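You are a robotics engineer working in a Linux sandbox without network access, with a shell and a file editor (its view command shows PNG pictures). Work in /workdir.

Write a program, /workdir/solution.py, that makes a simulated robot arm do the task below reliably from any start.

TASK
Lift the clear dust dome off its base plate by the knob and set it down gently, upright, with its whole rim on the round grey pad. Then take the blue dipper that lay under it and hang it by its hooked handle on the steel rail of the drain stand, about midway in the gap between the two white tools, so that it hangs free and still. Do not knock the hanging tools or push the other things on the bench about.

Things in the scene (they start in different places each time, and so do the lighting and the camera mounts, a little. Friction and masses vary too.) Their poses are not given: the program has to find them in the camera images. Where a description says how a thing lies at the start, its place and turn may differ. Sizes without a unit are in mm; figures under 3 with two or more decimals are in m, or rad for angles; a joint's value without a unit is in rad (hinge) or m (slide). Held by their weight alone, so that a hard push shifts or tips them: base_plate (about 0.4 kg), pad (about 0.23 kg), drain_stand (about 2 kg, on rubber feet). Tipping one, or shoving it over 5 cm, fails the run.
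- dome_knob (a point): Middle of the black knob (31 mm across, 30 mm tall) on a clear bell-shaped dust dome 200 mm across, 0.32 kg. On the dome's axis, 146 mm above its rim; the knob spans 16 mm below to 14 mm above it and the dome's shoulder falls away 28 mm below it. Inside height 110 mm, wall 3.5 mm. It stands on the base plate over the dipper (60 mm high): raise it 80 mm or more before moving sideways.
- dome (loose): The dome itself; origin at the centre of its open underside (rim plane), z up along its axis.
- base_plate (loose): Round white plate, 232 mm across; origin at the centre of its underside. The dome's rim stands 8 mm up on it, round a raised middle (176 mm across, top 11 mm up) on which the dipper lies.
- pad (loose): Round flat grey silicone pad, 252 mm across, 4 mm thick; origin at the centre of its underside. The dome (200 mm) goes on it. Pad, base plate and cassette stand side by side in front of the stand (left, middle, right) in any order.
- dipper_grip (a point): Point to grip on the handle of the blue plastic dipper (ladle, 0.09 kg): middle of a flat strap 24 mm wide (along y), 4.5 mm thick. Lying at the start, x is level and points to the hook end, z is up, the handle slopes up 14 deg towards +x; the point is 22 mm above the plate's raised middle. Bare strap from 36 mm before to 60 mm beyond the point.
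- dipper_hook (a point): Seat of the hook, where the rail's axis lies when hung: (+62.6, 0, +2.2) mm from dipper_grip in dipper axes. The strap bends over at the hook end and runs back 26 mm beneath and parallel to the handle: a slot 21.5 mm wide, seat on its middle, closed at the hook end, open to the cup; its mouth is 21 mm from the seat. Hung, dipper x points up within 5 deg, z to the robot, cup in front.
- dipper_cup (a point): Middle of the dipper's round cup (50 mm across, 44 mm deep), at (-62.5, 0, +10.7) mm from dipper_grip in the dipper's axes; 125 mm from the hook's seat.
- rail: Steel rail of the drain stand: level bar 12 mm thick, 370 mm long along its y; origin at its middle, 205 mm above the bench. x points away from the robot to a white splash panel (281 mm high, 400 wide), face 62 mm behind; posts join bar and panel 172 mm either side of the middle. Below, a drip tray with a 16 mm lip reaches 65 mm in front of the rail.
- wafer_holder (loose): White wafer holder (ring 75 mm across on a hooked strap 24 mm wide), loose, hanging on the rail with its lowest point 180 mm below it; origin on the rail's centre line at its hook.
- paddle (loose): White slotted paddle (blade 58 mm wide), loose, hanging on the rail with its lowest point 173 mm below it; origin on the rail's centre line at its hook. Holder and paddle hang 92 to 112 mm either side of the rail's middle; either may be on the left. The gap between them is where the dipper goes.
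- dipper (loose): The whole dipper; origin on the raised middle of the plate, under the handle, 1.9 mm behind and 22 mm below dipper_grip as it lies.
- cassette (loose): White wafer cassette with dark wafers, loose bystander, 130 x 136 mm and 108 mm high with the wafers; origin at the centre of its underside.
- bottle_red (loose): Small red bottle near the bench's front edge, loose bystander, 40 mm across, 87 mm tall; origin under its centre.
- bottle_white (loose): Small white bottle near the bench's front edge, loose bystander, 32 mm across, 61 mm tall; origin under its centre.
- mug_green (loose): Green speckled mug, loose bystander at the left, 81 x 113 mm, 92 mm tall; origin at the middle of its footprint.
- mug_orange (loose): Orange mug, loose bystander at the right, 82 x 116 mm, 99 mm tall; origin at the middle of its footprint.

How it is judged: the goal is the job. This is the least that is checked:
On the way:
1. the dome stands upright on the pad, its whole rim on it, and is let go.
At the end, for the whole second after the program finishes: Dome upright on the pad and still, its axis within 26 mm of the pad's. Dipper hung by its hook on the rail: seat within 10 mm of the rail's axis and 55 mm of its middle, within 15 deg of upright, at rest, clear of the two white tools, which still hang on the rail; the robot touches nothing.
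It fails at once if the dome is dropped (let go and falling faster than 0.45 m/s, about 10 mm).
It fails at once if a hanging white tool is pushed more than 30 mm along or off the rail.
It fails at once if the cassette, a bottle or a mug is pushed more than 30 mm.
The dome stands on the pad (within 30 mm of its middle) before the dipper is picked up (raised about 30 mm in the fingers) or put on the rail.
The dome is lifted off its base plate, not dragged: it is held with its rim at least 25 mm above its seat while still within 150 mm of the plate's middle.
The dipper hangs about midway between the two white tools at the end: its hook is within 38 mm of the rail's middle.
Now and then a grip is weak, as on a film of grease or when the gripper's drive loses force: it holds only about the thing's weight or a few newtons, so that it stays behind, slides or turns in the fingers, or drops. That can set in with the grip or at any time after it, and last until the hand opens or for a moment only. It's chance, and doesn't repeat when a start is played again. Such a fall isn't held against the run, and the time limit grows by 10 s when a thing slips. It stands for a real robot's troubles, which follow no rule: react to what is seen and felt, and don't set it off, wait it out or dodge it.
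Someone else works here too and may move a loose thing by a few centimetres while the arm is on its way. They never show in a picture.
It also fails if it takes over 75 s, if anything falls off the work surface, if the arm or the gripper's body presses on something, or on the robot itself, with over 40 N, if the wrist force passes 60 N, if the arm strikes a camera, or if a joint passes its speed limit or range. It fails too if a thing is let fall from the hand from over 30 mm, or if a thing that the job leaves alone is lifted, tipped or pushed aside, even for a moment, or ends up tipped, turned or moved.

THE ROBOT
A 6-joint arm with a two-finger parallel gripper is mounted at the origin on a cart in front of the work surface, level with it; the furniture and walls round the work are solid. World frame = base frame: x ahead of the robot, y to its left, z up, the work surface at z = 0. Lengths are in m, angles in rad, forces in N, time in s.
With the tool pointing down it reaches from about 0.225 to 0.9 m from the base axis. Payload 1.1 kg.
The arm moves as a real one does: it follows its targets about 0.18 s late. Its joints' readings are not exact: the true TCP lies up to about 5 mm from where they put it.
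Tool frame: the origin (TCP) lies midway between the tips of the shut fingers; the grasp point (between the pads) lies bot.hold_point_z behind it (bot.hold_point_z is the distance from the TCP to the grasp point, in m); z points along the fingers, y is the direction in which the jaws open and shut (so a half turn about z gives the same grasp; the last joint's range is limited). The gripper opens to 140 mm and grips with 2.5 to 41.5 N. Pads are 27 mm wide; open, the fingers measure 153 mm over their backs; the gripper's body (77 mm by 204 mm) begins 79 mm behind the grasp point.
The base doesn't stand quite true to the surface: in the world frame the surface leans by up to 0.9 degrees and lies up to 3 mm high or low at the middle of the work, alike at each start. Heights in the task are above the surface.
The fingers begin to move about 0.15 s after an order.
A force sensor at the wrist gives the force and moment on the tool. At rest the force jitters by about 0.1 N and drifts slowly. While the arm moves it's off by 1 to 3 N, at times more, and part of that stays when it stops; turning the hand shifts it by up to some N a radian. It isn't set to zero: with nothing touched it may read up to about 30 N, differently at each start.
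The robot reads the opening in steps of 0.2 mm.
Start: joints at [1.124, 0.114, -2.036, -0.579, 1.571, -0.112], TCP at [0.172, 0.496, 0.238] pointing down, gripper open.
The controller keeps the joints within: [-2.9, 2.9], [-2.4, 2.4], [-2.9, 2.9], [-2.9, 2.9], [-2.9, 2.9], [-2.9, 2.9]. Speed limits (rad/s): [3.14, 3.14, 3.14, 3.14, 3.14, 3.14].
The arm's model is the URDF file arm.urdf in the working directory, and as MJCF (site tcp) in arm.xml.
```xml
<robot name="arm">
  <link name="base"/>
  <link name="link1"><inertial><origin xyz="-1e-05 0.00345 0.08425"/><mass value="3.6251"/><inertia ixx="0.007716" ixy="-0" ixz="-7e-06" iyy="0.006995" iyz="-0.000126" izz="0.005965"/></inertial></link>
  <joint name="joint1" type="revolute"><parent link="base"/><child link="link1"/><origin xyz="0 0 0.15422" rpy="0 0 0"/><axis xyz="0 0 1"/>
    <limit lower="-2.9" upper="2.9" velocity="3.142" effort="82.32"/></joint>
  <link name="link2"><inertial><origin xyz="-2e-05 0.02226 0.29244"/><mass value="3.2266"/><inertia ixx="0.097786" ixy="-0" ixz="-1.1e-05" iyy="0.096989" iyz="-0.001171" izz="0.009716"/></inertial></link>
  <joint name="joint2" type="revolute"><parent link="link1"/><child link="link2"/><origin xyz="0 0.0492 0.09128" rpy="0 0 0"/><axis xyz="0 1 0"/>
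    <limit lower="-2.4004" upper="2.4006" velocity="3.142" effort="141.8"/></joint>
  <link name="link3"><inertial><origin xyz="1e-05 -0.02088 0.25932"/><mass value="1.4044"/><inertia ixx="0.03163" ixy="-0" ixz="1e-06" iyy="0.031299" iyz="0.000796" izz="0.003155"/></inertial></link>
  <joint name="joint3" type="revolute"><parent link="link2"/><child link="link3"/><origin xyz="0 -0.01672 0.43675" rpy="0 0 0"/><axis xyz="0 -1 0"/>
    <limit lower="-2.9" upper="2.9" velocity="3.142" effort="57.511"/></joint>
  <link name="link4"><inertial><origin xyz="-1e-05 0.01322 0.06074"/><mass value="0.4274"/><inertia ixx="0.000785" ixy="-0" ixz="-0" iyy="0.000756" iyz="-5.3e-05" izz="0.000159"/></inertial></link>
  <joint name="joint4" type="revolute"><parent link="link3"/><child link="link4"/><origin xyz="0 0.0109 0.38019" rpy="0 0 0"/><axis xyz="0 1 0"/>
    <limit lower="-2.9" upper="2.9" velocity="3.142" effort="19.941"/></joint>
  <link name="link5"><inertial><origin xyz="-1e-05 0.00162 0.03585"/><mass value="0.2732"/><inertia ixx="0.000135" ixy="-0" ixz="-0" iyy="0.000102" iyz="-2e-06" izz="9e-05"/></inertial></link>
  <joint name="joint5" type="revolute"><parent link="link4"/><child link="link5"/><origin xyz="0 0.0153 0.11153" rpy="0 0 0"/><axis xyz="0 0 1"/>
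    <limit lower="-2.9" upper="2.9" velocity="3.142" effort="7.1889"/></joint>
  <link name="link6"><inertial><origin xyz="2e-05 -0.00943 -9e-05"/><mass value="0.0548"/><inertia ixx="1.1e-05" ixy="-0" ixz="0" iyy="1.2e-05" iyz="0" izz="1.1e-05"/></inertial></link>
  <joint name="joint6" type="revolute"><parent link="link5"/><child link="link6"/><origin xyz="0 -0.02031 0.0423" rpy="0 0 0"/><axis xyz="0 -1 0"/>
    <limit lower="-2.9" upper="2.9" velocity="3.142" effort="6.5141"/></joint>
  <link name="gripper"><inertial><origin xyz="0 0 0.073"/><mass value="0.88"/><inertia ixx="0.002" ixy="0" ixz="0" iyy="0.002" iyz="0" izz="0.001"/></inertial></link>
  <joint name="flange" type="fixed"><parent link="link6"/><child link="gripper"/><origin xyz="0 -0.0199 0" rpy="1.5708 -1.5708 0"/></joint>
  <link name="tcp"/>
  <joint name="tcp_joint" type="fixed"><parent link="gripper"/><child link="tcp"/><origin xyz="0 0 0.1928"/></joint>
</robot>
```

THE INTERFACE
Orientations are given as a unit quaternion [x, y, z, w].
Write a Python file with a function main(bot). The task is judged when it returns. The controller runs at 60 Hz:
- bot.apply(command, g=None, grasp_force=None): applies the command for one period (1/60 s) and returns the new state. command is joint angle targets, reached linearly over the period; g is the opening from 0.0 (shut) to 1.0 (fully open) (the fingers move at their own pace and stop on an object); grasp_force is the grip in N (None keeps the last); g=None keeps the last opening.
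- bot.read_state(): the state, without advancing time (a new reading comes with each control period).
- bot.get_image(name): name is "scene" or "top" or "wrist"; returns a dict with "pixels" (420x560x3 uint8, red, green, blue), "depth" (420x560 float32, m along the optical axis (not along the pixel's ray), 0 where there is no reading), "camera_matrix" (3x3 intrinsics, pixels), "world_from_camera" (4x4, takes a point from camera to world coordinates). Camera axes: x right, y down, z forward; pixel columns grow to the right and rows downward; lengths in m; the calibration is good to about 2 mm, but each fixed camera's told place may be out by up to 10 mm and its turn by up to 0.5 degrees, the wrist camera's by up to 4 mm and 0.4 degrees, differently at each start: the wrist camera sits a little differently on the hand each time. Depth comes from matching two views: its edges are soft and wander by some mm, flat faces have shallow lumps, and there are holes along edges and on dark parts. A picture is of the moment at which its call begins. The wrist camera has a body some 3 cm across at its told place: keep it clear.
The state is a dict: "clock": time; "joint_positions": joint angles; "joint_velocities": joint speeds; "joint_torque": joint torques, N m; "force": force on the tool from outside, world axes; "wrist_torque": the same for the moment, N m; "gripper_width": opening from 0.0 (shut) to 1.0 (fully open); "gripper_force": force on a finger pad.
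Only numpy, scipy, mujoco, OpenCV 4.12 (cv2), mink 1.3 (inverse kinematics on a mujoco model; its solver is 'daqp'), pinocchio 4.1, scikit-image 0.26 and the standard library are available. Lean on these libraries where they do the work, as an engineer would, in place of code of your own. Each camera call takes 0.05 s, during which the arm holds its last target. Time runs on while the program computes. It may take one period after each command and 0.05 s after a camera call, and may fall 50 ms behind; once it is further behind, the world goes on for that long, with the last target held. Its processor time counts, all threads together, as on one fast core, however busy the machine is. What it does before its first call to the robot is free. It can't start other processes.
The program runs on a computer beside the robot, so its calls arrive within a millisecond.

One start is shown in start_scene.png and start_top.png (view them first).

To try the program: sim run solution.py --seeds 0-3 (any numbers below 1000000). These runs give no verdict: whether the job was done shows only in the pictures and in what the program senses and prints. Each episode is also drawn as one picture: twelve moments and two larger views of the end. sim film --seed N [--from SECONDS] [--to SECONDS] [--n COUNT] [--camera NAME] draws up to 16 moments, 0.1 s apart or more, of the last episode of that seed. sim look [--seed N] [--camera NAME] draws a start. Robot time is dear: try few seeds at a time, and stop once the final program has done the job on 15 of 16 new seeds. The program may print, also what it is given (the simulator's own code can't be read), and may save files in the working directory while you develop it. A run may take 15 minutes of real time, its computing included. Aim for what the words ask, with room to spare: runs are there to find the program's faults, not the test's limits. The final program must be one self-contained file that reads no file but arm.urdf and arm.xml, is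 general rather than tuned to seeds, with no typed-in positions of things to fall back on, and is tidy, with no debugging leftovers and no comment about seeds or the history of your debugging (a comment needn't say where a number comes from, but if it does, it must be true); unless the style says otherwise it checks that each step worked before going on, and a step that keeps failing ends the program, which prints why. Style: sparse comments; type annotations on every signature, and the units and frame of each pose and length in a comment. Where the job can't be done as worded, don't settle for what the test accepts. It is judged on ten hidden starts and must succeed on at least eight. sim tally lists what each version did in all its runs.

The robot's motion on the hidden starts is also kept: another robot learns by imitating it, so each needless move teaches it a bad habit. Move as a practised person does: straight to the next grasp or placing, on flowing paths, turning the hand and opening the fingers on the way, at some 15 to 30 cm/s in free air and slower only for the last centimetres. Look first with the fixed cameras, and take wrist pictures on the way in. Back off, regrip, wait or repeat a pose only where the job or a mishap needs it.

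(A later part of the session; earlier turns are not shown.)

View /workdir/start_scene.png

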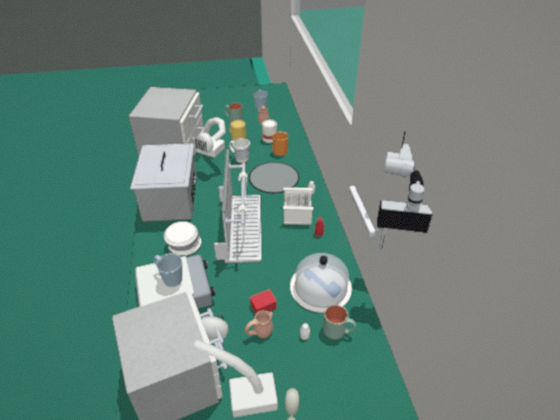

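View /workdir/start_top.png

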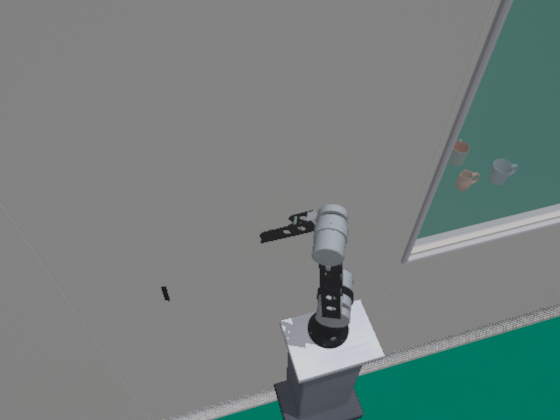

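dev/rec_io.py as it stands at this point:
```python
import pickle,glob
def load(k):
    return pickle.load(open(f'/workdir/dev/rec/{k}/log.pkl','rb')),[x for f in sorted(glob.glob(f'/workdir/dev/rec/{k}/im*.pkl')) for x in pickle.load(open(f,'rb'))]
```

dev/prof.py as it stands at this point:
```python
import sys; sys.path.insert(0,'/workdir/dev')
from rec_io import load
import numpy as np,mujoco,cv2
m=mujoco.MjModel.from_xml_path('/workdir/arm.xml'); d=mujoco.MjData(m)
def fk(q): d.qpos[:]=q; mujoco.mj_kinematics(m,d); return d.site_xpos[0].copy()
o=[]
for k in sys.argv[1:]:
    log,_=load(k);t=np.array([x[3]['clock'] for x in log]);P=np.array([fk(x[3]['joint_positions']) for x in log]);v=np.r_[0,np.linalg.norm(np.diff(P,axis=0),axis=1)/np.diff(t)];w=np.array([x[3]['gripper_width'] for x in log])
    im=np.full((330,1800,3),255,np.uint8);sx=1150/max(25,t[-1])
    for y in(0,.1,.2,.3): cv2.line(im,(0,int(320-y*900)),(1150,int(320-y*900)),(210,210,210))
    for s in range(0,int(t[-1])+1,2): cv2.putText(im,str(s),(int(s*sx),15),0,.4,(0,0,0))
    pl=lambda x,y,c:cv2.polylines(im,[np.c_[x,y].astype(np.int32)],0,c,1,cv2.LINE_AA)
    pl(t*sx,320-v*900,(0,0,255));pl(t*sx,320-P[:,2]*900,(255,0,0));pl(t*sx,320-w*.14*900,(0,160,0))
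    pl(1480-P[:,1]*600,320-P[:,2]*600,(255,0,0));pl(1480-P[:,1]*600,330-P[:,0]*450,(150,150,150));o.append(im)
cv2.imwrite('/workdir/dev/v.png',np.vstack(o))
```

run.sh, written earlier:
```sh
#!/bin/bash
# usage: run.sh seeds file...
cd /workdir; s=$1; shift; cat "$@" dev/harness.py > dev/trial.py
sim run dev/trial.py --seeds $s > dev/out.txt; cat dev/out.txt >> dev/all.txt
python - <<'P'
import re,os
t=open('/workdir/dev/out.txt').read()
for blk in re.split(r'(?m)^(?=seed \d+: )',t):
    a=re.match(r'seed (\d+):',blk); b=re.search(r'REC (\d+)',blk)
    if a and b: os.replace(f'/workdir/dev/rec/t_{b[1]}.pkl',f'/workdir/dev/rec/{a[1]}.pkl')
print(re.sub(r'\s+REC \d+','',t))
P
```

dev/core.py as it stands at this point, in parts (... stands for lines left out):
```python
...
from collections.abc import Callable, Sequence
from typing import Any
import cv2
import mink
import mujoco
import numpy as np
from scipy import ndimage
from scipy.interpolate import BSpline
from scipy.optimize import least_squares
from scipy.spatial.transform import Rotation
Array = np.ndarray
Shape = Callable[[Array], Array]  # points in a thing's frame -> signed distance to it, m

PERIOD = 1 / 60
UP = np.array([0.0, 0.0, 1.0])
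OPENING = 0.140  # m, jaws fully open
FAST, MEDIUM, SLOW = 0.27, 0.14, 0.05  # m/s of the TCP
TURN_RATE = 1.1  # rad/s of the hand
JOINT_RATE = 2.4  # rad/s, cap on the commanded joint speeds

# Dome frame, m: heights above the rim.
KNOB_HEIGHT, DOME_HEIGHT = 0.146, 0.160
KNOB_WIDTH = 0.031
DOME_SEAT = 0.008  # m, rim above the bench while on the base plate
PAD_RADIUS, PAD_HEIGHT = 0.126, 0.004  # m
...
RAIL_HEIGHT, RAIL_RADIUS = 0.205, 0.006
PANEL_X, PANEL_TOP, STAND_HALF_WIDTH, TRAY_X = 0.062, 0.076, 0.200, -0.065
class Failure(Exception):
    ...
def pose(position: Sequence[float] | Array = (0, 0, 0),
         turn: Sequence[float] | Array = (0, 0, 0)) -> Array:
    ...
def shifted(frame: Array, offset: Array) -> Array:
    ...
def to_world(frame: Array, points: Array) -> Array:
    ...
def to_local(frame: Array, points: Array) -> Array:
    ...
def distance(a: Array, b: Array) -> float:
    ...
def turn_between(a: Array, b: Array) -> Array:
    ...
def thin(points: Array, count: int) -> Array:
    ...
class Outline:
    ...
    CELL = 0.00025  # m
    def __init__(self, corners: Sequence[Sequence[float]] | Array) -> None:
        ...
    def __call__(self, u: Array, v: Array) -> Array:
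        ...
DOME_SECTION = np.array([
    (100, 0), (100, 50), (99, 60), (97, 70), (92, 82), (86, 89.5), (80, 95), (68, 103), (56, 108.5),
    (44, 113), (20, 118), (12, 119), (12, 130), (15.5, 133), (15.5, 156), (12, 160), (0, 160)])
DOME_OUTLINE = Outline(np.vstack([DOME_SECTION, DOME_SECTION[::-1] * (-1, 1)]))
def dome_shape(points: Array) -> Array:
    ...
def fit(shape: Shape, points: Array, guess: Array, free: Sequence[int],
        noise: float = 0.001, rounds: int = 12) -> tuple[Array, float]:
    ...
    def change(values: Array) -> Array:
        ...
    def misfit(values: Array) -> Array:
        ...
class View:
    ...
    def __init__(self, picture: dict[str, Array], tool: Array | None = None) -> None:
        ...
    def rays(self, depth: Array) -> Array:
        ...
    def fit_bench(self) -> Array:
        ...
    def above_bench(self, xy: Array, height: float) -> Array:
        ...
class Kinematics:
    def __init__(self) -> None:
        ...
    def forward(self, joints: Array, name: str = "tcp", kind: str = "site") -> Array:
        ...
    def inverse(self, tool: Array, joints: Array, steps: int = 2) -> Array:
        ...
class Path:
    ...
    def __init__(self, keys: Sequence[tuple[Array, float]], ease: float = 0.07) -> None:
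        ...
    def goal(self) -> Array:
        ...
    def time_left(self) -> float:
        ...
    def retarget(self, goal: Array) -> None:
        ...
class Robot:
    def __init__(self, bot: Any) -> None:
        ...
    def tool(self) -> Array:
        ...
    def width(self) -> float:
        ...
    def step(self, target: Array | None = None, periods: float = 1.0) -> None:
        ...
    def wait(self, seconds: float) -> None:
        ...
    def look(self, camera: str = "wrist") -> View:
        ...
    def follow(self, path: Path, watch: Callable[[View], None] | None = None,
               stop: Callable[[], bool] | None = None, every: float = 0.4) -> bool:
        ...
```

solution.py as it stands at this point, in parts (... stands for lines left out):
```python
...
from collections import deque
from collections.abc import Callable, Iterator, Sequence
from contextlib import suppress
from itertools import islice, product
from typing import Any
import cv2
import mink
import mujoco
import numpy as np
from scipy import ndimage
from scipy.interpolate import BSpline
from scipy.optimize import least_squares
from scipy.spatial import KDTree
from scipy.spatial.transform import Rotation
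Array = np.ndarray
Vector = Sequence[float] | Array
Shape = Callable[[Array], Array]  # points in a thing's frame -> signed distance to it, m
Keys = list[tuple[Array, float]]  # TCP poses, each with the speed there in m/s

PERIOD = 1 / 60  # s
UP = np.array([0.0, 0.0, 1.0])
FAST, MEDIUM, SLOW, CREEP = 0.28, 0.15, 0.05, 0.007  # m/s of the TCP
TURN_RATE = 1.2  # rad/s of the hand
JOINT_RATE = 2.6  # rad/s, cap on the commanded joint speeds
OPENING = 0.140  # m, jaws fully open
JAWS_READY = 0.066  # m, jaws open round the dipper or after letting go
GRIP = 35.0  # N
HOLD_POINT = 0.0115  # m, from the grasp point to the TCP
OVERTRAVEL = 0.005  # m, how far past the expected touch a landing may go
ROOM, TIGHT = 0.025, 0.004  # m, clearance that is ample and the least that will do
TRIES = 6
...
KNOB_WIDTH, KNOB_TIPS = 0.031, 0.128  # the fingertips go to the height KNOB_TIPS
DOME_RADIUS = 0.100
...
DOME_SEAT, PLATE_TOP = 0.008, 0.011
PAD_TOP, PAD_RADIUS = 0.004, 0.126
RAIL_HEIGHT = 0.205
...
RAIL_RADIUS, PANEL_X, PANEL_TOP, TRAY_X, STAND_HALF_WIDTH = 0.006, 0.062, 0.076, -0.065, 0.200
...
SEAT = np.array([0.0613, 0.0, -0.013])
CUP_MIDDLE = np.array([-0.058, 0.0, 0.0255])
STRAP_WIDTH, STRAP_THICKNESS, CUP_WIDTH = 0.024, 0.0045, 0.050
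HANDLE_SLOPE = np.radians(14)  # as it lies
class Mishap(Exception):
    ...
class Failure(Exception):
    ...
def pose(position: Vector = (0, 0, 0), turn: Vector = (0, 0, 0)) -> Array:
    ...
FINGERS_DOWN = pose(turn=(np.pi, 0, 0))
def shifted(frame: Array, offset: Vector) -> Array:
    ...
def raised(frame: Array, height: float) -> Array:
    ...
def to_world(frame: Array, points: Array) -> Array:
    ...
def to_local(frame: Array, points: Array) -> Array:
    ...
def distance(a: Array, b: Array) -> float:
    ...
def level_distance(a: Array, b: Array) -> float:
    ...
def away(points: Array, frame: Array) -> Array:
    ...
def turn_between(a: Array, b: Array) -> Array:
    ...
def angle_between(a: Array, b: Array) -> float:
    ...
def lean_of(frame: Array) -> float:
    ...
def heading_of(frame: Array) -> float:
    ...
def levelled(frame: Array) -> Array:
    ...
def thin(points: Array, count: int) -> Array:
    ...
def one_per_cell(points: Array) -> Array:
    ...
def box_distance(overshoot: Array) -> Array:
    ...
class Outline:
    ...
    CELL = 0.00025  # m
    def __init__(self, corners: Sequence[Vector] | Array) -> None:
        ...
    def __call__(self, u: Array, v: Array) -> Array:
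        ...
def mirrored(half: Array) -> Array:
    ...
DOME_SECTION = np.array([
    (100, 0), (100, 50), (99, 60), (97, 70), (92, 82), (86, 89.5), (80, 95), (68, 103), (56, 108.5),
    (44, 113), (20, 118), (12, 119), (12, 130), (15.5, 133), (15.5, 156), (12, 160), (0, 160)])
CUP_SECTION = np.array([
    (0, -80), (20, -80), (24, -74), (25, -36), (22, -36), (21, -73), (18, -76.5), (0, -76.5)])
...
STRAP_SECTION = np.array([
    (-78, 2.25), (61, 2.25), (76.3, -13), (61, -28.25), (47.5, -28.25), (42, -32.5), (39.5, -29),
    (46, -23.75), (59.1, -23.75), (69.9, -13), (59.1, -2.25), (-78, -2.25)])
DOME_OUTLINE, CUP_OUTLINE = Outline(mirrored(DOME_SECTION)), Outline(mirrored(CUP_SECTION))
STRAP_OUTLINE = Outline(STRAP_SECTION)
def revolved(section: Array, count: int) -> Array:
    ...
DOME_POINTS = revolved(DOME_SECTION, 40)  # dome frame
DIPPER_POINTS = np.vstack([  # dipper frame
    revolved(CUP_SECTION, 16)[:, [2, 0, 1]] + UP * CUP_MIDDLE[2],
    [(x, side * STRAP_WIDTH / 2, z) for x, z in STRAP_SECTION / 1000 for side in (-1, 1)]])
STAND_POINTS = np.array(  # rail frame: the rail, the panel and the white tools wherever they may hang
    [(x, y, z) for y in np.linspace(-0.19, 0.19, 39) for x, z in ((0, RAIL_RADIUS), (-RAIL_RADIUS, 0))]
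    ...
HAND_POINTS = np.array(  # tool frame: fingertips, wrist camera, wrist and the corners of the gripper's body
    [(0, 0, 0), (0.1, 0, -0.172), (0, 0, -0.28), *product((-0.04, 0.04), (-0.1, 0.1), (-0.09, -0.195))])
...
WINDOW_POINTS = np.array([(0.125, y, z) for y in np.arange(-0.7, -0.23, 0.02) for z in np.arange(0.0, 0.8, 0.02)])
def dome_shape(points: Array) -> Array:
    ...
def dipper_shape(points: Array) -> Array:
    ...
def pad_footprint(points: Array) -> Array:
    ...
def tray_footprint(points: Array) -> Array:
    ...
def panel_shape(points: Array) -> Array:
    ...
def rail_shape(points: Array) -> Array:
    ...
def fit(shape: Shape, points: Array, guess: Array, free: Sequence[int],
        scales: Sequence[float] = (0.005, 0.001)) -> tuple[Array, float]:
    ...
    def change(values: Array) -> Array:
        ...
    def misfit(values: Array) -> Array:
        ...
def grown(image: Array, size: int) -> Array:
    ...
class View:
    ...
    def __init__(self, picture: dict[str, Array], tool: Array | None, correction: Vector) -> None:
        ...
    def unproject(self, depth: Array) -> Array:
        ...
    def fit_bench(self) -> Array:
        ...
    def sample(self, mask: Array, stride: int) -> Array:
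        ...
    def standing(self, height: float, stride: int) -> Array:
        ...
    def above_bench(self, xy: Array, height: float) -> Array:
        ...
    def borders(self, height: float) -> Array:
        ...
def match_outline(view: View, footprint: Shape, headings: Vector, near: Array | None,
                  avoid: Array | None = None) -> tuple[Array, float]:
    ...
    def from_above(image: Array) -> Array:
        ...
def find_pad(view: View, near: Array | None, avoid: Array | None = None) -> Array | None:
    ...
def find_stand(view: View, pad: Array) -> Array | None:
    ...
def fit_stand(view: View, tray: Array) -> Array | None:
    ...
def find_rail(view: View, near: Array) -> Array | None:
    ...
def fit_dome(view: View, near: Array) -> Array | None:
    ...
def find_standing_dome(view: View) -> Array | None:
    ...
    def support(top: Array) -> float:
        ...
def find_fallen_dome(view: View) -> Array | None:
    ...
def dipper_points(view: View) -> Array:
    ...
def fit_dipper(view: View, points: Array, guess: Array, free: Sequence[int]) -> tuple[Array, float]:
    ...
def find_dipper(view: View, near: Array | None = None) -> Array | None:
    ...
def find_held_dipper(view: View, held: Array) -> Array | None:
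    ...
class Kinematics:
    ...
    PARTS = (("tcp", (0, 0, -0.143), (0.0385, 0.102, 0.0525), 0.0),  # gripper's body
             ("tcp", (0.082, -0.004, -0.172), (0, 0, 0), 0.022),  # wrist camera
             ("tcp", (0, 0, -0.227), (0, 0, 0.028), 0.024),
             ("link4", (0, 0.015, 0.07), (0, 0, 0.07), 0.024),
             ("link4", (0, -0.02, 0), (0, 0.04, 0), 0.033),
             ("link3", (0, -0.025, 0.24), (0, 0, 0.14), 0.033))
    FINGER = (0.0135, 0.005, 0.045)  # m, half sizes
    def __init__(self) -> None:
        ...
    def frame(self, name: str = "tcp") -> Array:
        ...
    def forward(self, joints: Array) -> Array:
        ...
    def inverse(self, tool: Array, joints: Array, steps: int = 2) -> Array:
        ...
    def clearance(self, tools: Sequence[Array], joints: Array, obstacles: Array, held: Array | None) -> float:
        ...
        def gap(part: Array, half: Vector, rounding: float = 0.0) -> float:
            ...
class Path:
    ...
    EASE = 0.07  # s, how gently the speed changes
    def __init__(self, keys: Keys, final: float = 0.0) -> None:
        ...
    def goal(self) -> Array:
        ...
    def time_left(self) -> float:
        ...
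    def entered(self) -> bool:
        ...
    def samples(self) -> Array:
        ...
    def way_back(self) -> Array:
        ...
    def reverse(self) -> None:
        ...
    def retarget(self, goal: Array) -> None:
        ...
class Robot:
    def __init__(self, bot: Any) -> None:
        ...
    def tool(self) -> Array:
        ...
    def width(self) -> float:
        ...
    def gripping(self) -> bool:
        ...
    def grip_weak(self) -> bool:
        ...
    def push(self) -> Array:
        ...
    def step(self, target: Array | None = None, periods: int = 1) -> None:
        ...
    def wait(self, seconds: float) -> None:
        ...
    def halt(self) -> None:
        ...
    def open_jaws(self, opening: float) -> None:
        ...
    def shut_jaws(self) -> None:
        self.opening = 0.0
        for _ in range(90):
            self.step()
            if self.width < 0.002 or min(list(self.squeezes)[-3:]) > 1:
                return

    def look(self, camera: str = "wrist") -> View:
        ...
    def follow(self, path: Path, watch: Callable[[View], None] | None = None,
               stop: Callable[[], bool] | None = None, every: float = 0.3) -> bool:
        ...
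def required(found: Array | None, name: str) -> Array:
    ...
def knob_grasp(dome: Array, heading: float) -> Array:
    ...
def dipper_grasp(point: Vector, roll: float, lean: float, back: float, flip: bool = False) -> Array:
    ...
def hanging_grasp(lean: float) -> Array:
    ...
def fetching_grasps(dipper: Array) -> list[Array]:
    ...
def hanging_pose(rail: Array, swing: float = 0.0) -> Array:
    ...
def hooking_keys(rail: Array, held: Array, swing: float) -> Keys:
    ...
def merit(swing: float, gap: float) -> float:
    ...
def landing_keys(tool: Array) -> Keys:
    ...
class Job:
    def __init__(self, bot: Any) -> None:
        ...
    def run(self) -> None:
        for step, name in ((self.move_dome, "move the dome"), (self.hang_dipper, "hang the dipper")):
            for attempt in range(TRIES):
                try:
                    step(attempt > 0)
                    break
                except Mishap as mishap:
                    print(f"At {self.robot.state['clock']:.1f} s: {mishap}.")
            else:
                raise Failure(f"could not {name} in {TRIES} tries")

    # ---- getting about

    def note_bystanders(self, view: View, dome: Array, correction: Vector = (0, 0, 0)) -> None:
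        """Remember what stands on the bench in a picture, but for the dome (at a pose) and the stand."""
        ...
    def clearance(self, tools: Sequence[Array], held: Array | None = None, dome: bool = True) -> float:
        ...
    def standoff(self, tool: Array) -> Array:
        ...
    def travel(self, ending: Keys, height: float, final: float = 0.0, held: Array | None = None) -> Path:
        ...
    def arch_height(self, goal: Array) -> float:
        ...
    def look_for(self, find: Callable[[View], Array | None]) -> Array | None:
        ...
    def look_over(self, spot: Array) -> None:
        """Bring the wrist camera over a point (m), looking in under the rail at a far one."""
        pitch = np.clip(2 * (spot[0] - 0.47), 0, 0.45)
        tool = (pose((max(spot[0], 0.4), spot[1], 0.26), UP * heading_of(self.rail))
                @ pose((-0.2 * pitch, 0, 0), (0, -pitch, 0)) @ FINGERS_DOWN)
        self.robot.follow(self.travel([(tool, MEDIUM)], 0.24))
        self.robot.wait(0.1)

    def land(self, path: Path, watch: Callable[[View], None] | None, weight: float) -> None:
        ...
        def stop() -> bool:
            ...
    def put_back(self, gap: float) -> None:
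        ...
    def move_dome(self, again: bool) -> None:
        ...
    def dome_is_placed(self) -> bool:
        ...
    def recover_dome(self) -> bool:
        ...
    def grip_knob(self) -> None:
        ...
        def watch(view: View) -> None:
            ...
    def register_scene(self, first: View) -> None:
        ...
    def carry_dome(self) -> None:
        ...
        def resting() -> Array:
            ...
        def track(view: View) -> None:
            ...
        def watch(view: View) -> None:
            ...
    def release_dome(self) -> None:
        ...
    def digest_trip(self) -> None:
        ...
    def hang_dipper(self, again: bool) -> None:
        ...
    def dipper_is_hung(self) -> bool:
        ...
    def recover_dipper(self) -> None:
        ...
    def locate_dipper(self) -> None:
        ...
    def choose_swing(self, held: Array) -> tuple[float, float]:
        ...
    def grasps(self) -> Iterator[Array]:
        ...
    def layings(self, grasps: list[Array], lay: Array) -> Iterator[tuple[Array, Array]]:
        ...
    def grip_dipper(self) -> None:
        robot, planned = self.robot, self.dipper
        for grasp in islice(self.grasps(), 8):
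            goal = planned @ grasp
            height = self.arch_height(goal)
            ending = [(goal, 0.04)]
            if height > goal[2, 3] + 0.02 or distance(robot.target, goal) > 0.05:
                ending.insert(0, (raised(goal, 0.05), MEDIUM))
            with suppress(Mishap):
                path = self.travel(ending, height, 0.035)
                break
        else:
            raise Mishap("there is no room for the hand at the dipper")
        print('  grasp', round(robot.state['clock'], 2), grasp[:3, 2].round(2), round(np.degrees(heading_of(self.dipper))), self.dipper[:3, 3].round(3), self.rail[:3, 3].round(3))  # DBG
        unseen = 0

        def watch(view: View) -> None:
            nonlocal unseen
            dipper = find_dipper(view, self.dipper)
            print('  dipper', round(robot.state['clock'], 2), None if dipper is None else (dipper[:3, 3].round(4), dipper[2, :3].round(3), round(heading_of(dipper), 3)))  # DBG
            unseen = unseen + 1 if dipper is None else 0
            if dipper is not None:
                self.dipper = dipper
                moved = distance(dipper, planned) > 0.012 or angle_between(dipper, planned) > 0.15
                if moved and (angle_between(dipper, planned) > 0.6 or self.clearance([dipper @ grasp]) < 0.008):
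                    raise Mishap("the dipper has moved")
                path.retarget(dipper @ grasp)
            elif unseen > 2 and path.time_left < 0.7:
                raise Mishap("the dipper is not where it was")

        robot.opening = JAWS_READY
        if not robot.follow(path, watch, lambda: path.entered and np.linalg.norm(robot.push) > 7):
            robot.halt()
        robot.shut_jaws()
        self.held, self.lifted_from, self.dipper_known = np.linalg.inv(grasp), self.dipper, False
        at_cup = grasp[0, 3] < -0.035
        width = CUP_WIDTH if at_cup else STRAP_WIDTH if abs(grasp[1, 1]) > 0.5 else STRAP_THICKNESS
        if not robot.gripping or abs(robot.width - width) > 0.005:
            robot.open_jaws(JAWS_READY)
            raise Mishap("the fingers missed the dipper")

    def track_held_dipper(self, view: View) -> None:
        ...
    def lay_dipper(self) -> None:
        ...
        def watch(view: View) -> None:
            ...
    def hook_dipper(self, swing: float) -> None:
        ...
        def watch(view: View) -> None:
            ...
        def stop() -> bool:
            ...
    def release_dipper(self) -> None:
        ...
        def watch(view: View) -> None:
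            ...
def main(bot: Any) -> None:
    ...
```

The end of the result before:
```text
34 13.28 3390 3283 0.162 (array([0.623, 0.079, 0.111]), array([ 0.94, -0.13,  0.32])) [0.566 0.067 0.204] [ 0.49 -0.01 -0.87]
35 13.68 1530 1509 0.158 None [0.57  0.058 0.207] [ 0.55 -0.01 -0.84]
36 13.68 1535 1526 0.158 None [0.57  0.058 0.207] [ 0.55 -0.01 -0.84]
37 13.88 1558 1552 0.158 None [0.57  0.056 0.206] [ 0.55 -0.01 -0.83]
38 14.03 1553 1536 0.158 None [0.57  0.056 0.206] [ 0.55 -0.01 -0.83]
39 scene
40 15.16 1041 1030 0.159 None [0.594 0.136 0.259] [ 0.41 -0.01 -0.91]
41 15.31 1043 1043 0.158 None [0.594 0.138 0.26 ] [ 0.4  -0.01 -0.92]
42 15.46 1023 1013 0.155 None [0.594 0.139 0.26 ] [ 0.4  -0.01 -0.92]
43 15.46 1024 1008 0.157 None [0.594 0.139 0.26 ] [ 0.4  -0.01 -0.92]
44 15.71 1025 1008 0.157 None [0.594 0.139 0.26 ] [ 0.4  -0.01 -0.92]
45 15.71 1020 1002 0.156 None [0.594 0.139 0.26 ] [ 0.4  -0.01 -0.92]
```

```bash
cd /workdir && export OMP_NUM_THREADS=1 OPENBLAS_NUM_THREADS=1; python - <<'P'
import sys; sys.path.insert(0,'dev'); sys.path.insert(0,'.')
from rec_io import load; import numpy as np, solution as S
K=S.Kinematics()
of=S.fit_dipper; res=[]
def f(*a):
    r=of(*a); res.append(r); return r
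S.fit_dipper=f
for seed,ks in (('8',(35,37,38,40,44)),('16',(43,46,48,51,53,56))):
  log,ims=load(seed)
  for k in ks:
    n,s,im=ims[k]; res.clear()
    v=S.View(im,K.forward(s['joint_positions']),np.zeros(3))
    p=S.dipper_points(v); d=S.find_dipper(v)
    print(seed,k,[(round(sh,2),round(np.mean(np.abs(S.dipper_shape(S.to_local(g,p)))<.005),2),g[:3,3].round(3),g[2,:3].round(2)) for g,sh in res])
P
```

```text
8 35 [(0.56, np.float64(0.72), array([0.672, 0.074, 0.043]), array([ 0.1 ,  0.51, -0.86])), (0.62, np.float64(0.75), array([0.68 , 0.069, 0.042]), array([ 0.11, -0.78,  0.62])), (0.56, np.float64(0.72), array([0.672, 0.074, 0.043]), array([ 0.1 ,  0.51, -0.86])), (0.64, np.float64(0.78), array([0.678, 0.072, 0.04 ]), array([ 0.18, -0.58,  0.79]))]
8 37 [(0.6, np.float64(0.74), array([0.674, 0.074, 0.042]), array([ 0.13,  0.54, -0.83])), (0.64, np.float64(0.77), array([0.681, 0.071, 0.041]), array([ 0.13, -0.77,  0.62])), (0.67, np.float64(0.78), array([0.68 , 0.071, 0.04 ]), array([ 0.19, -0.56,  0.81])), (0.59, np.float64(0.74), array([0.676, 0.074, 0.042]), array([ 0.12,  0.54, -0.83]))]
8 38 [(0.65, np.float64(0.77), array([0.679, 0.072, 0.04 ]), array([ 0.16, -0.68,  0.72])), (0.6, np.float64(0.72), array([0.675, 0.075, 0.042]), array([ 0.13,  0.52, -0.84])), (0.65, np.float64(0.78), array([0.678, 0.072, 0.039]), array([ 0.2 , -0.51,  0.84])), (0.6, np.float64(0.73), array([0.676, 0.074, 0.042]), array([ 0.13,  0.49, -0.86]))]
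8 40 [(0.7, np.float64(0.85), array([0.671, 0.071, 0.033]), array([ 0.29, -0.77,  0.56])), (0.72, np.float64(0.83), array([0.672, 0.072, 0.035]), array([ 0.26, -0.7 ,  0.67])), (0.69, np.float64(0.83), array([0.676, 0.071, 0.04 ]), array([ 0.17, -0.88,  0.44])), (0.64, np.float64(0.75), array([0.669, 0.078, 0.04 ]), array([ 0.17,  0.56, -0.81]))]
8 44 [(0.74, np.float64(0.85), array([0.67 , 0.072, 0.033]), array([ 0.3 , -0.65,  0.7 ])), (0.72, np.float64(0.85), array([0.669, 0.072, 0.034]), array([ 0.29, -0.64,  0.71])), (0.71, np.float64(0.86), array([0.67 , 0.072, 0.036]), array([ 0.24, -0.68,  0.69])), (0.66, np.float64(0.77), array([0.669, 0.082, 0.041]), array([ 0.19,  0.48, -0.85]))]
16 43 [(0.94, np.float64(1.0), array([0.6  , 0.112, 0.024]), array([0.14, 0.91, 0.4 ]))]
16 46 [(0.81, np.float64(0.86), array([0.554, 0.113, 0.052]), array([-0.22,  0.09, -0.97])), (0.79, np.float64(0.86), array([0.554, 0.113, 0.052]), array([-0.22,  0.09, -0.97])), (0.81, np.float64(0.93), array([0.594, 0.109, 0.042]), array([-0.14, -0.42, -0.9 ])), (0.81, np.float64(0.93), array([0.594, 0.109, 0.042]), array([-0.14, -0.41, -0.9 ]))]
16 48 []
16 51 []
16 53 [(0.91, np.float64(0.99), array([0.598, 0.107, 0.026]), array([0.18, 0.84, 0.52])), (0.91, np.float64(0.99), array([0.598, 0.107, 0.026]), array([0.18, 0.84, 0.52])), (0.91, np.float64(0.99), array([0.598, 0.107, 0.026]), array([0.18, 0.84, 0.52])), (0.91, np.float64(0.99), array([0.598, 0.107, 0.026]), array([0.18, 0.84, 0.52]))]
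16 56 [(0.94, np.float64(1.0), array([0.598, 0.107, 0.025]), array([0.19, 0.83, 0.53]))]
```

```bash
cd /workdir && cat dev/ed.py && cat > dev/e9.py <<'P'
import sys; sys.path.insert(0,'dev')
from ed import Ed
e=Ed()
e.rep('''        self.opening = 0.0
        for _ in range(90):
            self.step()
            if self.width < 0.002 or min(list(self.squeezes)[-3:]) > 1:
                return
''','''        """Shut the jaws and wait until they have stopped on something, or met."""
        self.opening, widths = 0.0, [self.width]
        for _ in range(90):
            self.step()
            widths.append(self.width)
            stopped = widths[0] - self.width > 0.004 and np.ptp(widths[-3:]) < 0.0005
            if self.width < 0.002 or (stopped and self.squeezes[-1] > 1):
                return
''')
e.rep('''            ending = [(goal, 0.04)]
            if height > goal[2, 3] + 0.02 or distance(robot.target, goal) > 0.05:
                ending.insert(0, (raised(goal, 0.05), MEDIUM))
''','''            ending = [(goal, 0.04)]
            at_cup = grasp[0, 3] < -0.035
            if height > goal[2, 3] + 0.02 or distance(robot.target, goal) > 0.05:
                between_jaws = UP - goal[2, 1] * goal[:3, 1]
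                ending[:0] = [(shifted(goal, between_jaws * rise), MEDIUM)
                              for rise in ((0.07, 0.035) if at_cup else (0.05,))]
''')
e.rep('''        at_cup = grasp[0, 3] < -0.035
        width =''','''        width =''')
e.rep('''@ pose((-0.2 * pitch, 0, 0), (0, -pitch, 0))''','''@ pose((-0.28 * pitch, 0, 0), (0, -pitch, 0))''')
e.save()
P
python dev/e9.py; export OMP_NUM_THREADS=1 OPENBLAS_NUM_THREADS=1; python - <<'P'
import sys; sys.path.insert(0,'dev')
from rec_io import load; import numpy as np
for seed in '1 4 7 8 9 10 13 14 15 16'.split():
    log,ims=load(seed)
    t=np.array([s['clock'] for *_,s in log]); v=np.array([s['joint_velocities'] for *_,s in log]); c=np.array([x[0] for x in log])
    i,j=np.unravel_index(np.abs(v).argmax(),v.shape)
    print(seed,round(t[i],2),'j',j+1,round(v[i,j],2),np.round(v[i-12:i+12:2,j],1))
# closing profile
log,ims=load('13')
g=[x[1] for x in log]
for k in range(1,len(g)):
    if g[k]==0 and g[k-1]!=0: print([(round(x[3]['gripper_width']*140,1),round(x[3]['gripper_force'])) for x in log[k+8:k+50]])
P
```

```text
class Ed:
    def __init__(s): s.s=open('/workdir/solution.py').read()
    def rep(s,a,b,n=1):
        assert a in s.s,a
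        s.s=s.s.replace(a,b) if n==0 else s.s.replace(a,b,n)
    def between(s,a,b,new):
        i=s.s.index(a);j=s.s.index(b,i);s.s=s.s[:i]+new+s.s[j:]
    def save(s): open('/workdir/solution.py','w').write(s.s)
1 7.19 j 3 1.56 [1.3 1.3 1.4 1.5 1.5 1.5 1.6 1.5 1.5 1.  0.7 0.4]
4 18.29 j 4 -1.31 [-1.2 -1.2 -1.2 -1.2 -1.3 -1.3 -1.3 -1.1 -1.1 -1.2 -1.2 -1.2]
7 15.63 j 4 -2.29 [-2.1 -2.1 -2.1 -2.1 -2.1 -2.1 -2.3 -2.  -2.  -2.  -1.9 -1.7]
8 13.14 j 4 -2.15 [-1.8 -1.8 -1.9 -1.9 -1.9 -2.  -2.1 -1.8 -1.3 -1.  -0.7 -0.3]
9 20.64 j 4 -2.26 [-2.2 -2.3 -2.2 -2.2 -2.2 -2.2 -2.3 -1.9 -1.9 -2.  -1.9 -1.8]
10 15.15 j 4 -1.33 [-1.2 -1.3 -1.3 -1.3 -1.3 -1.3 -1.3 -1.1 -1.1 -1.2 -1.2 -1.2]
13 19.36 j 4 -1.45 [-1.2 -1.3 -1.4 -1.4 -1.4 -1.4 -1.4 -1.4 -1.3 -1.2 -1.2 -1.2]
14 15.48 j 4 -1.19 [-1.1 -1.1 -1.1 -1.1 -1.1 -1.2 -1.2 -1.  -1.  -1.1 -1.1 -1.1]
15 25.92 j 4 2.64 [2.2 2.3 2.4 2.4 2.5 2.5 2.6 2.3 2.2 2.4 2.5 2.5]
16 12.61 j 4 -1.76 [-1.4 -1.4 -1.4 -1.4 -1.5 -1.5 -1.8 -1.5 -1.1 -0.8 -0.6 -0.3]
[(80.3, 0), (77.6, 0), (74.6, 0), (71.5, 0), (68.3, 0), (64.9, 0), (61.2, 0), (57.8, 0), (54.2, 0), (50.8, 0), (47.1, 0), (43.5, 0), (39.8, 0), (36.2, 0), (32.5, 0), (30.0, 35), (29.8, 35), (29.8, 35), (29.8, 35), (29.8, 35), (29.8, 35), (29.8, 35), (29.8, 35), (29.8, 35), (29.8, 35), (29.8, 35), (29.8, 35), (29.8, 35), (29.8, 35), (29.8, 35), (29.8, 35), (29.8, 35), (29.8, 35), (29.8, 35), (29.8, 35), (29.8, 35), (29.8, 35), (29.8, 35), (29.8, 35), (29.8, 35), (29.8, 35), (29.8, 35)]
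[(58.0, 0), (57.1, 0), (55.5, 0), (53.3, 0), (50.5, 0), (47.6, 0), (44.4, 0), (41.2, 0), (37.8, 0), (34.4, 0), (30.7, 0), (27.3, 0), (23.9, 13), (23.7, 35), (23.7, 35), (23.7, 35), (23.7, 35), (23.7, 35), (23.7, 35), (23.7, 35), (23.7, 35), (23.7, 35), (23.7, 35), (23.7, 35), (23.7, 35), (23.7, 35), (23.7, 35), (23.7, 35), (23.7, 35), (23.7, 35), (23.7, 35), (23.7, 35), (23.7, 35), (23.7, 35), (23.7, 35), (23.7, 35), (23.7, 35), (23.7, 35), (23.7, 35), (23.7, 35), (23.7, 35), (23.7, 35)]
```

```bash
cd /workdir && export OMP_NUM_THREADS=1 OPENBLAS_NUM_THREADS=1; python - <<'P'
import sys; sys.path.insert(0,'dev'); sys.path.insert(0,'.')
from rec_io import load; import numpy as np, solution as S
K=S.Kinematics()
for seed in '1 4 7 8 9 10 13 14 15 16'.split():
    log,ims=load(seed)
    t=np.array([s['clock'] for *_,s in log]); v=np.array([s['joint_velocities'] for *_,s in log])
    T=np.array([K.forward(s['joint_positions']) for *_,s in log]); w=T[:,:3,3]-.25*T[:,:3,2]
    sp=lambda p:np.linalg.norm(p[8:]-p[:-8],axis=1)/(t[8:]-t[:-8])
    i,j=np.unravel_index(np.abs(v).argmax(),v.shape)
    print(seed,round(t[i],2),v[i].round(1),'tcp',sp(T[:,:3,3])[i-4].round(2),'wrist',sp(w)[i-4].round(2),'max',sp(w).max().round(2), w[i].round(2))
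P
```

```text
1 7.19 [ 0.3  1.1  1.6  1.3 -0.   0.4] tcp 0.24 wrist 0.41 max 0.48 [0.67 0.38 0.39]
4 18.29 [ 0.6  0.3 -0.3 -1.3 -0.2 -0.1] tcp 0.24 wrist 0.28 max 0.35 [ 0.44 -0.05  0.45]
7 15.63 [-0.2  1.  -0.1 -2.3  0.3  0.3] tcp 0.13 wrist 0.22 max 0.38 [ 0.43 -0.02  0.4 ]
8 13.14 [-0.4  0.5 -0.5 -2.1  0.1 -0.4] tcp 0.21 wrist 0.26 max 0.34 [0.46 0.09 0.44]
9 20.64 [-0.1  1.1  0.  -2.3  0.3 -0.1] tcp 0.08 wrist 0.25 max 0.37 [0.42 0.01 0.38]
10 15.15 [ 0.5  0.4 -0.2 -1.3 -0.2 -0.3] tcp 0.22 wrist 0.25 max 0.37 [ 0.45 -0.08  0.44]
13 19.36 [ 0.4  0.6 -0.1 -1.4  0.   0.8] tcp 0.25 wrist 0.24 max 0.33 [ 0.44 -0.04  0.41]
14 15.48 [-0.5  0.5 -0.1 -1.2  0.5  0.6] tcp 0.15 wrist 0.23 max 0.36 [ 0.44 -0.01  0.41]
15 25.92 [-0.4 -1.1  0.5  2.6  0.8 -0.1] tcp 0.04 wrist 0.3 max 0.35 [0.33 0.1  0.4 ]
16 12.61 [-0.4  0.3 -0.4 -1.8 -0.1 -0.6] tcp 0.23 wrist 0.22 max 0.33 [0.48 0.12 0.45]
```

```bash
cd /workdir && cat > dev/e10.py <<'P'
import sys; sys.path.insert(0,'dev')
from ed import Ed
e=Ed()
e.rep('TURN_RATE = 1.2','TURN_RATE = 1.1')
e.rep('JOINT_RATE = 2.6','JOINT_RATE = 2.5')
e.rep('''                raise Failure(f"could not {name} in {TRIES} tries")
''','''                raise Failure(f"could not {name} in {TRIES} tries")
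        dome = fit_dome(self.robot.look("scene"), self.dome)
        print('  final', None if dome is None else (dome[:3, 3] - self.pad[:3, 3]).round(4))  # DBG
        if dome is not None and level_distance(dome, self.pad) > PAD_RADIUS - DOME_RADIUS:
            raise Failure("the dome no longer stands wholly on the pad")
''')
e.save()
P
python dev/e10.py;  echo "INJECT=('dipper',(1.8,2.8),.3)" > dev/inj.py && dev/run.sh 16,17 solution.py dev/inj.py | cut -c1-260
```

```text
seed 16: ran (38.91 s, 0.54 s of it while the program computed)
  peaks (forces smoothed over 0.04 s; joint_speed as a share of its limit): {'wrist_N': 5.32, 'joint_speed': 0.59}; upsets: ['pad was moved 20 mm at 4.8 s']
  printed:
      path 0.0 False 0.05 0.025
      grasp 6.83 [-0.9  -0.   -0.44] -20 [0.444 0.341 0.031] [0.685 0.038 0.206]
      path 0.0 False 0.05 0.0131
      INJECT at 11.88
    At 11.9 s: the dipper is slipping.
      path 0.0 False 0.05 0.025
    At 12.6 s: the dipper left the fingers.
      found dipper 13.05 [0.524 0.181 0.027] [-0.1   0.96 -0.27] -0.33
      laying 13.05 [-0.1   0.96 -0.27] [ 0.17 -0.95  0.27] [-0.056 -0.003  0.026] [ 0.07  0.   -1.  ]
      path 0.0 False 0.049 0.008
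      grasp 13.05 [ 0.17 -0.95  0.27] -19 [0.524 0.181 0.027] [0.685 0.038 0.206]
    At 13.5 s: the dipper has moved.
      found dipper 13.89 [0.52  0.179 0.019] [-0.01  0.98  0.2 ] -0.39
      laying 13.89 [-0.01  0.98  0.2 ] [ 0.17 -0.96 -0.2 ] [-0.056 -0.003  0.025] [ 0.17  0.   -0.99]
      path 0.0 False 0.0449 0.0085
      grasp 13.89 [ 0.17 -0.96 -0.2 ] -22 [0.52  0.179 0.019] [0.685 0.038 0.206]
      laying 15.94 [0.   0.97 0.23] [ 0.17 -0.96 -0.2 ] [-0.056 -0.003  0.025] [ 0.18 -0.03 -0.98]
      path 0.0 False 0.05 0.0119
      found dipper 20.59 [0.443 0.337 0.028] [0.   0.97 0.23] 0.02
      laying 20.59 [0.42 0.   0.91] [-0.77 -0.54 -0.36] [-0.067  0.001  0.026] [-0.53 -0.55 -0.65]
      path 0.0 False 0.05 0.0224
      grasp 20.59 [-0.77 -0.54 -0.36] 1 [0.443 0.337 0.028] [0.685 0.038 0.206]
      laying 23.41 [0.42 0.   0.91] [-0.77 -0.54 -0.36] [-0.067  0.001  0.026] [-0.53 -0.55 -0.65]
      path 0.0 False 0.0365 0.0087
      found dipper 28.46 [0.455 0.327 0.031] [ 0.25 -0.01  0.97] -0.09
      path 0.0 False 0.05 0.025
      grasp 28.46 [-0.9  -0.   -0.44] -5 [0.455 0.327 0.031] [0.685 0.038 0.206]
      path 0.0 False 0.05 0.0131
      final [ 0.003  -0.0012 -0.0007]
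    Done: the dome stands on the pad and the dipper hangs on the rail.
seed 17: ran (20.28 s, 0.07 s of it while the program computed)
  peaks (forces smoothed over 0.04 s; joint_speed as a share of its limit): {'wrist_N': 4.16, 'joint_speed': 0.41}
  printed:
      path 0.0 False 0.0477 0.025
      grasp 7.6 [-0.63 -0.   -0.78] -112 [ 0.449 -0.119  0.033] [0.682 0.022 0.205]
      path 0.0 False 0.05 0.0249
      INJECT at 13.87
    At 14.1 s: the dipper is slipping.
      path 0.0 False 0.05 0.0146
    At 14.7 s: the dipper is slipping.
      path 0.0 False 0.05 0.0205
      final None
    Done: the dome stands on the pad and the dipper hangs on the rail.
seed 16 drawn, picture: /workdir/pics/film_63_16.png
seed 17 drawn, picture: /workdir/pics/film_63_17.png
2 run
```

View /workdir/pics/film_63_16.png

```bash
cd /workdir && grep -E "option|hung|landed|released|hook" dev/out.txt | cut -c1-200 | tail -120; export OMP_NUM_THREADS=1; python dev/prof.py 17
```

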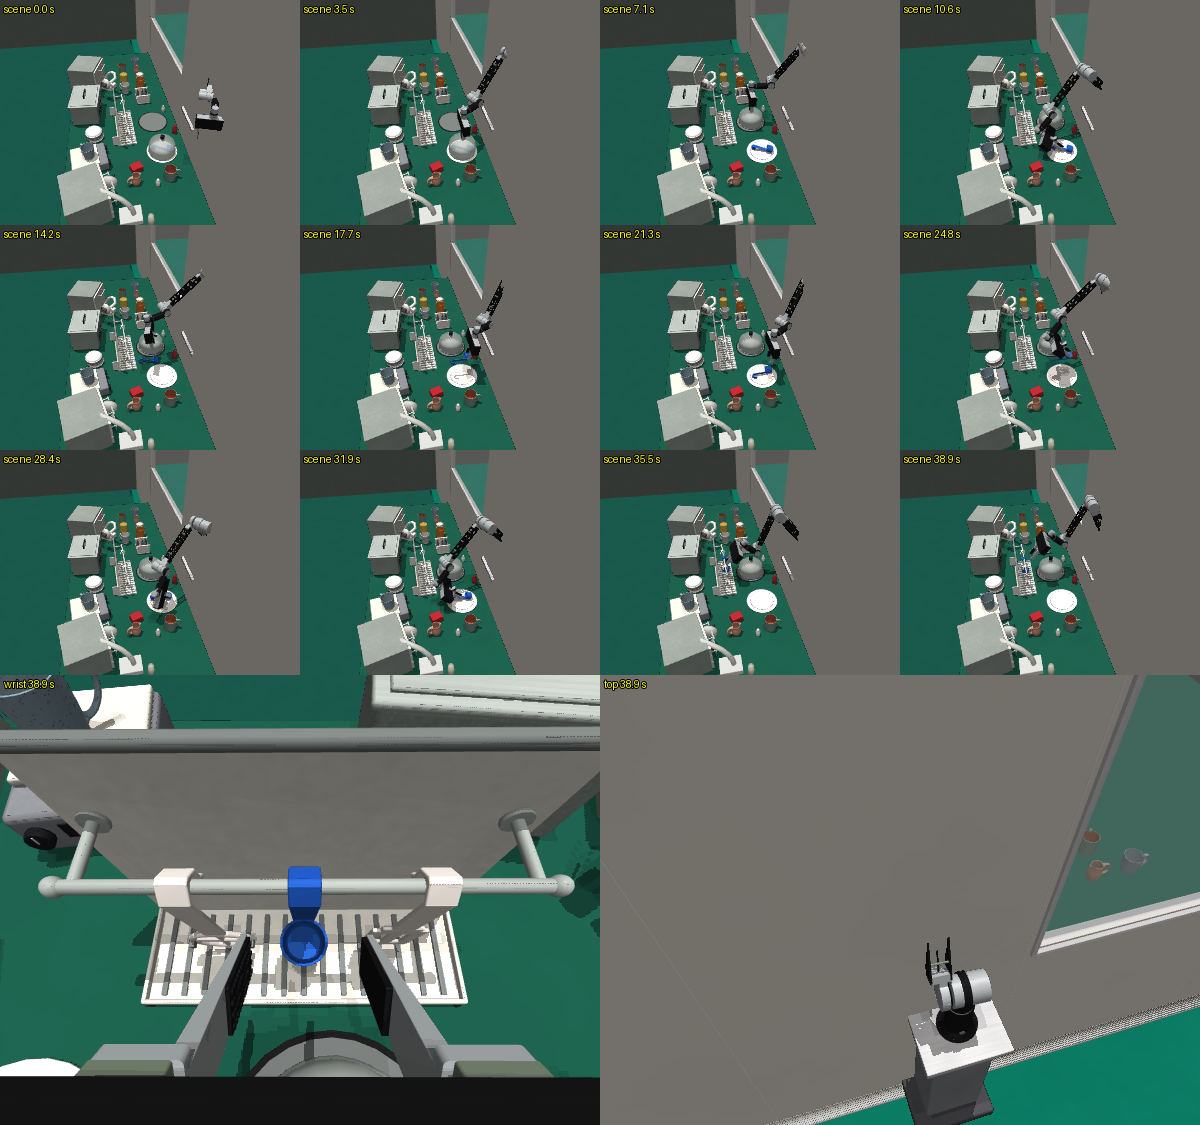

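```text
      landed 6.47 [ 0.0004 -0.0001  0.001 ]
      released 6.83 [ 0.0005 -0.0001  0.0008] 0.008
      option 49 14 0.05 0.0315
      option 54 7 0.05 0.0231
      option 44 14 0.05 0.0237
      option 59 7 0.05 0.0213
      option 39 14 0.05 0.0189
      option 64 0 0.05 0.0171
      option 34 14 0.05 -0.0012
      option 69 0 0.0382 0.0139
      option 29 0 0.05 -0.029
      hook 10.82 4.0 35.0 [ 0.0002 -0.0001 -0.0007] 0.003 None
      hook 11.18 3.6 35.0 [-0.0001 -0.0005 -0.0006] -0.001 None
      hook 11.55 3.2 35.0 [ 0.0001  0.     -0.0005] -0.0 None
      hook 11.92 2.9 2.5 [-0.0062 -0.0013 -0.0049] 0.163 None
      hook 12.48 2.9 0.0 [0. 0. 0.] 0.0 None
      option 49 14 0.05 0.0315
      option 54 7 0.05 0.0231
      option 44 14 0.05 0.0237
      option 59 7 0.05 0.0213
      option 39 14 0.05 0.0189
      option 64 0 0.05 0.0171
      option 34 14 0.05 -0.0012
      option 69 0 0.039 0.0139
      option 29 0 0.05 -0.029
      hook 31.93 3.9 35.0 [ 0.     -0.0001  0.0003] -0.004 None
      hook 32.29 3.5 35.0 [ 0.     -0.0002  0.0003] -0.001 None
      hook 32.66 3.2 35.0 [ 0.0001 -0.0003  0.0003] -0.0 None
      hook 33.02 2.8 35.0 [ 0.0001 -0.0025  0.0002] 0.001 None
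      hook 33.39 2.4 35.0 [ 0.0001 -0.0012  0.0002] -0.002 None
      hook 33.76 2.1 35.0 [ 0.0002 -0.0007  0.0002] -0.002 None
      hook 34.12 1.7 35.0 [ 0.0001 -0.0007  0.0003] -0.003 (array([0.6845, 0.0382, 0.2043]), 0.021)
      hook 34.49 1.3 35.0 [ 0.0001 -0.0002  0.0003] -0.005 (array([0.6849, 0.0372, 0.2041]), 0.02)
      hook 34.86 1.0 35.0 [ 0.0002 -0.0019  0.0004] -0.003 (array([0.685 , 0.0382, 0.2042]), 0.02)
      hook 35.23 0.6 35.0 [ 0.0002 -0.0004  0.0002] -0.004 (array([0.685 , 0.0372, 0.2042]), 0.021)
      hook 35.59 0.2 35.0 [ 0.0002 -0.      0.0004] -0.005 (array([0.6852, 0.0382, 0.2043]), 0.02)
      hung 36.48 True [-0.      0.0006 -0.0002] -1.4
      hung 36.69 True [ 0.0002  0.0017 -0.0003] -1.3
      hung 36.91 True [ 0.      0.0035 -0.0003] -1.2
      hung 37.12 True [-0.0001  0.0007 -0.0002] -1.2
      hung 37.34 True [ 0.      0.0017 -0.0001] -1.4
      hung 37.42 True [ 0.0003  0.0034 -0.0002] -1.5
      landed 7.23 [-0.0003 -0.0007  0.0017]
      released 7.6 [-0.0001 -0.0007  0.0008] 0.012
      option 44 0 0.0151 0.0391
      option 39 0 0.0303 0.0455
      hook 11.93 4.4 34.8 [ 0.0003 -0.      0.0001] 0.002 None
      hook 12.3 4.1 34.8 [ 0.0003 -0.      0.0001] 0.003 None
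      hook 12.67 3.7 34.8 [ 0.0004 -0.0004  0.0001] 0.003 None
      hook 13.03 3.3 34.8 [ 0.0003 -0.0002  0.0001] 0.002 None
      hook 13.4 3.0 34.8 [0.0003 0.0001 0.0001] 0.003 (array([0.6805, 0.0181, 0.2053]), 0.02)
      hook 13.77 2.6 34.8 [0.0004 0.     0.    ] 0.003 (array([0.6806, 0.0201, 0.2058]), 0.019)
      hook 14.13 2.2 0.3 [-0.0123 -0.0004 -0.0025] 0.226 (array([0.681 , 0.0212, 0.2068]), 0.019)
      hook 14.7 2.1 2.5 [0.0111 0.0007 0.0098] -0.339 (array([0.6805, 0.0221, 0.2067]), 0.018)
      hook 15.27 1.9 2.5 [ 0.0003 -0.0042 -0.0003] 0.011 (array([0.6812, 0.0232, 0.2072]), 0.019)
      hook 15.63 1.5 2.5 [-0.0003 -0.0004 -0.0002] 0.007 (array([0.6809, 0.0242, 0.207 ]), 0.019)
      hook 16.0 1.1 2.5 [ 0.     -0.0024 -0.001 ] 0.022 (array([0.6807, 0.0242, 0.2072]), 0.019)
      hook 16.37 0.8 2.5 [-0.0001  0.0004 -0.0001] 0.007 (array([0.6809, 0.0242, 0.2073]), 0.019)
      hook 16.73 0.4 2.5 [-0.      0.     -0.0001] 0.002 (array([0.6808, 0.0242, 0.2072]), 0.019)
      hook 17.1 0.1 2.5 [ 0.     -0.0011  0.    ] 0.0 (array([0.6809, 0.0242, 0.2073]), 0.019)
      hung 17.95 True [-0.0001  0.0009 -0.0002] -1.6
      hung 18.17 True [-0.0001 -0.0015 -0.0002] -1.7
      hung 18.38 True [ 0.     -0.     -0.0003] -1.4
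      hung 18.6 True [-0.0001 -0.002  -0.0002] -1.7
      hung 18.88 True [-0.0002 -0.0016 -0.0004] -1.2
```

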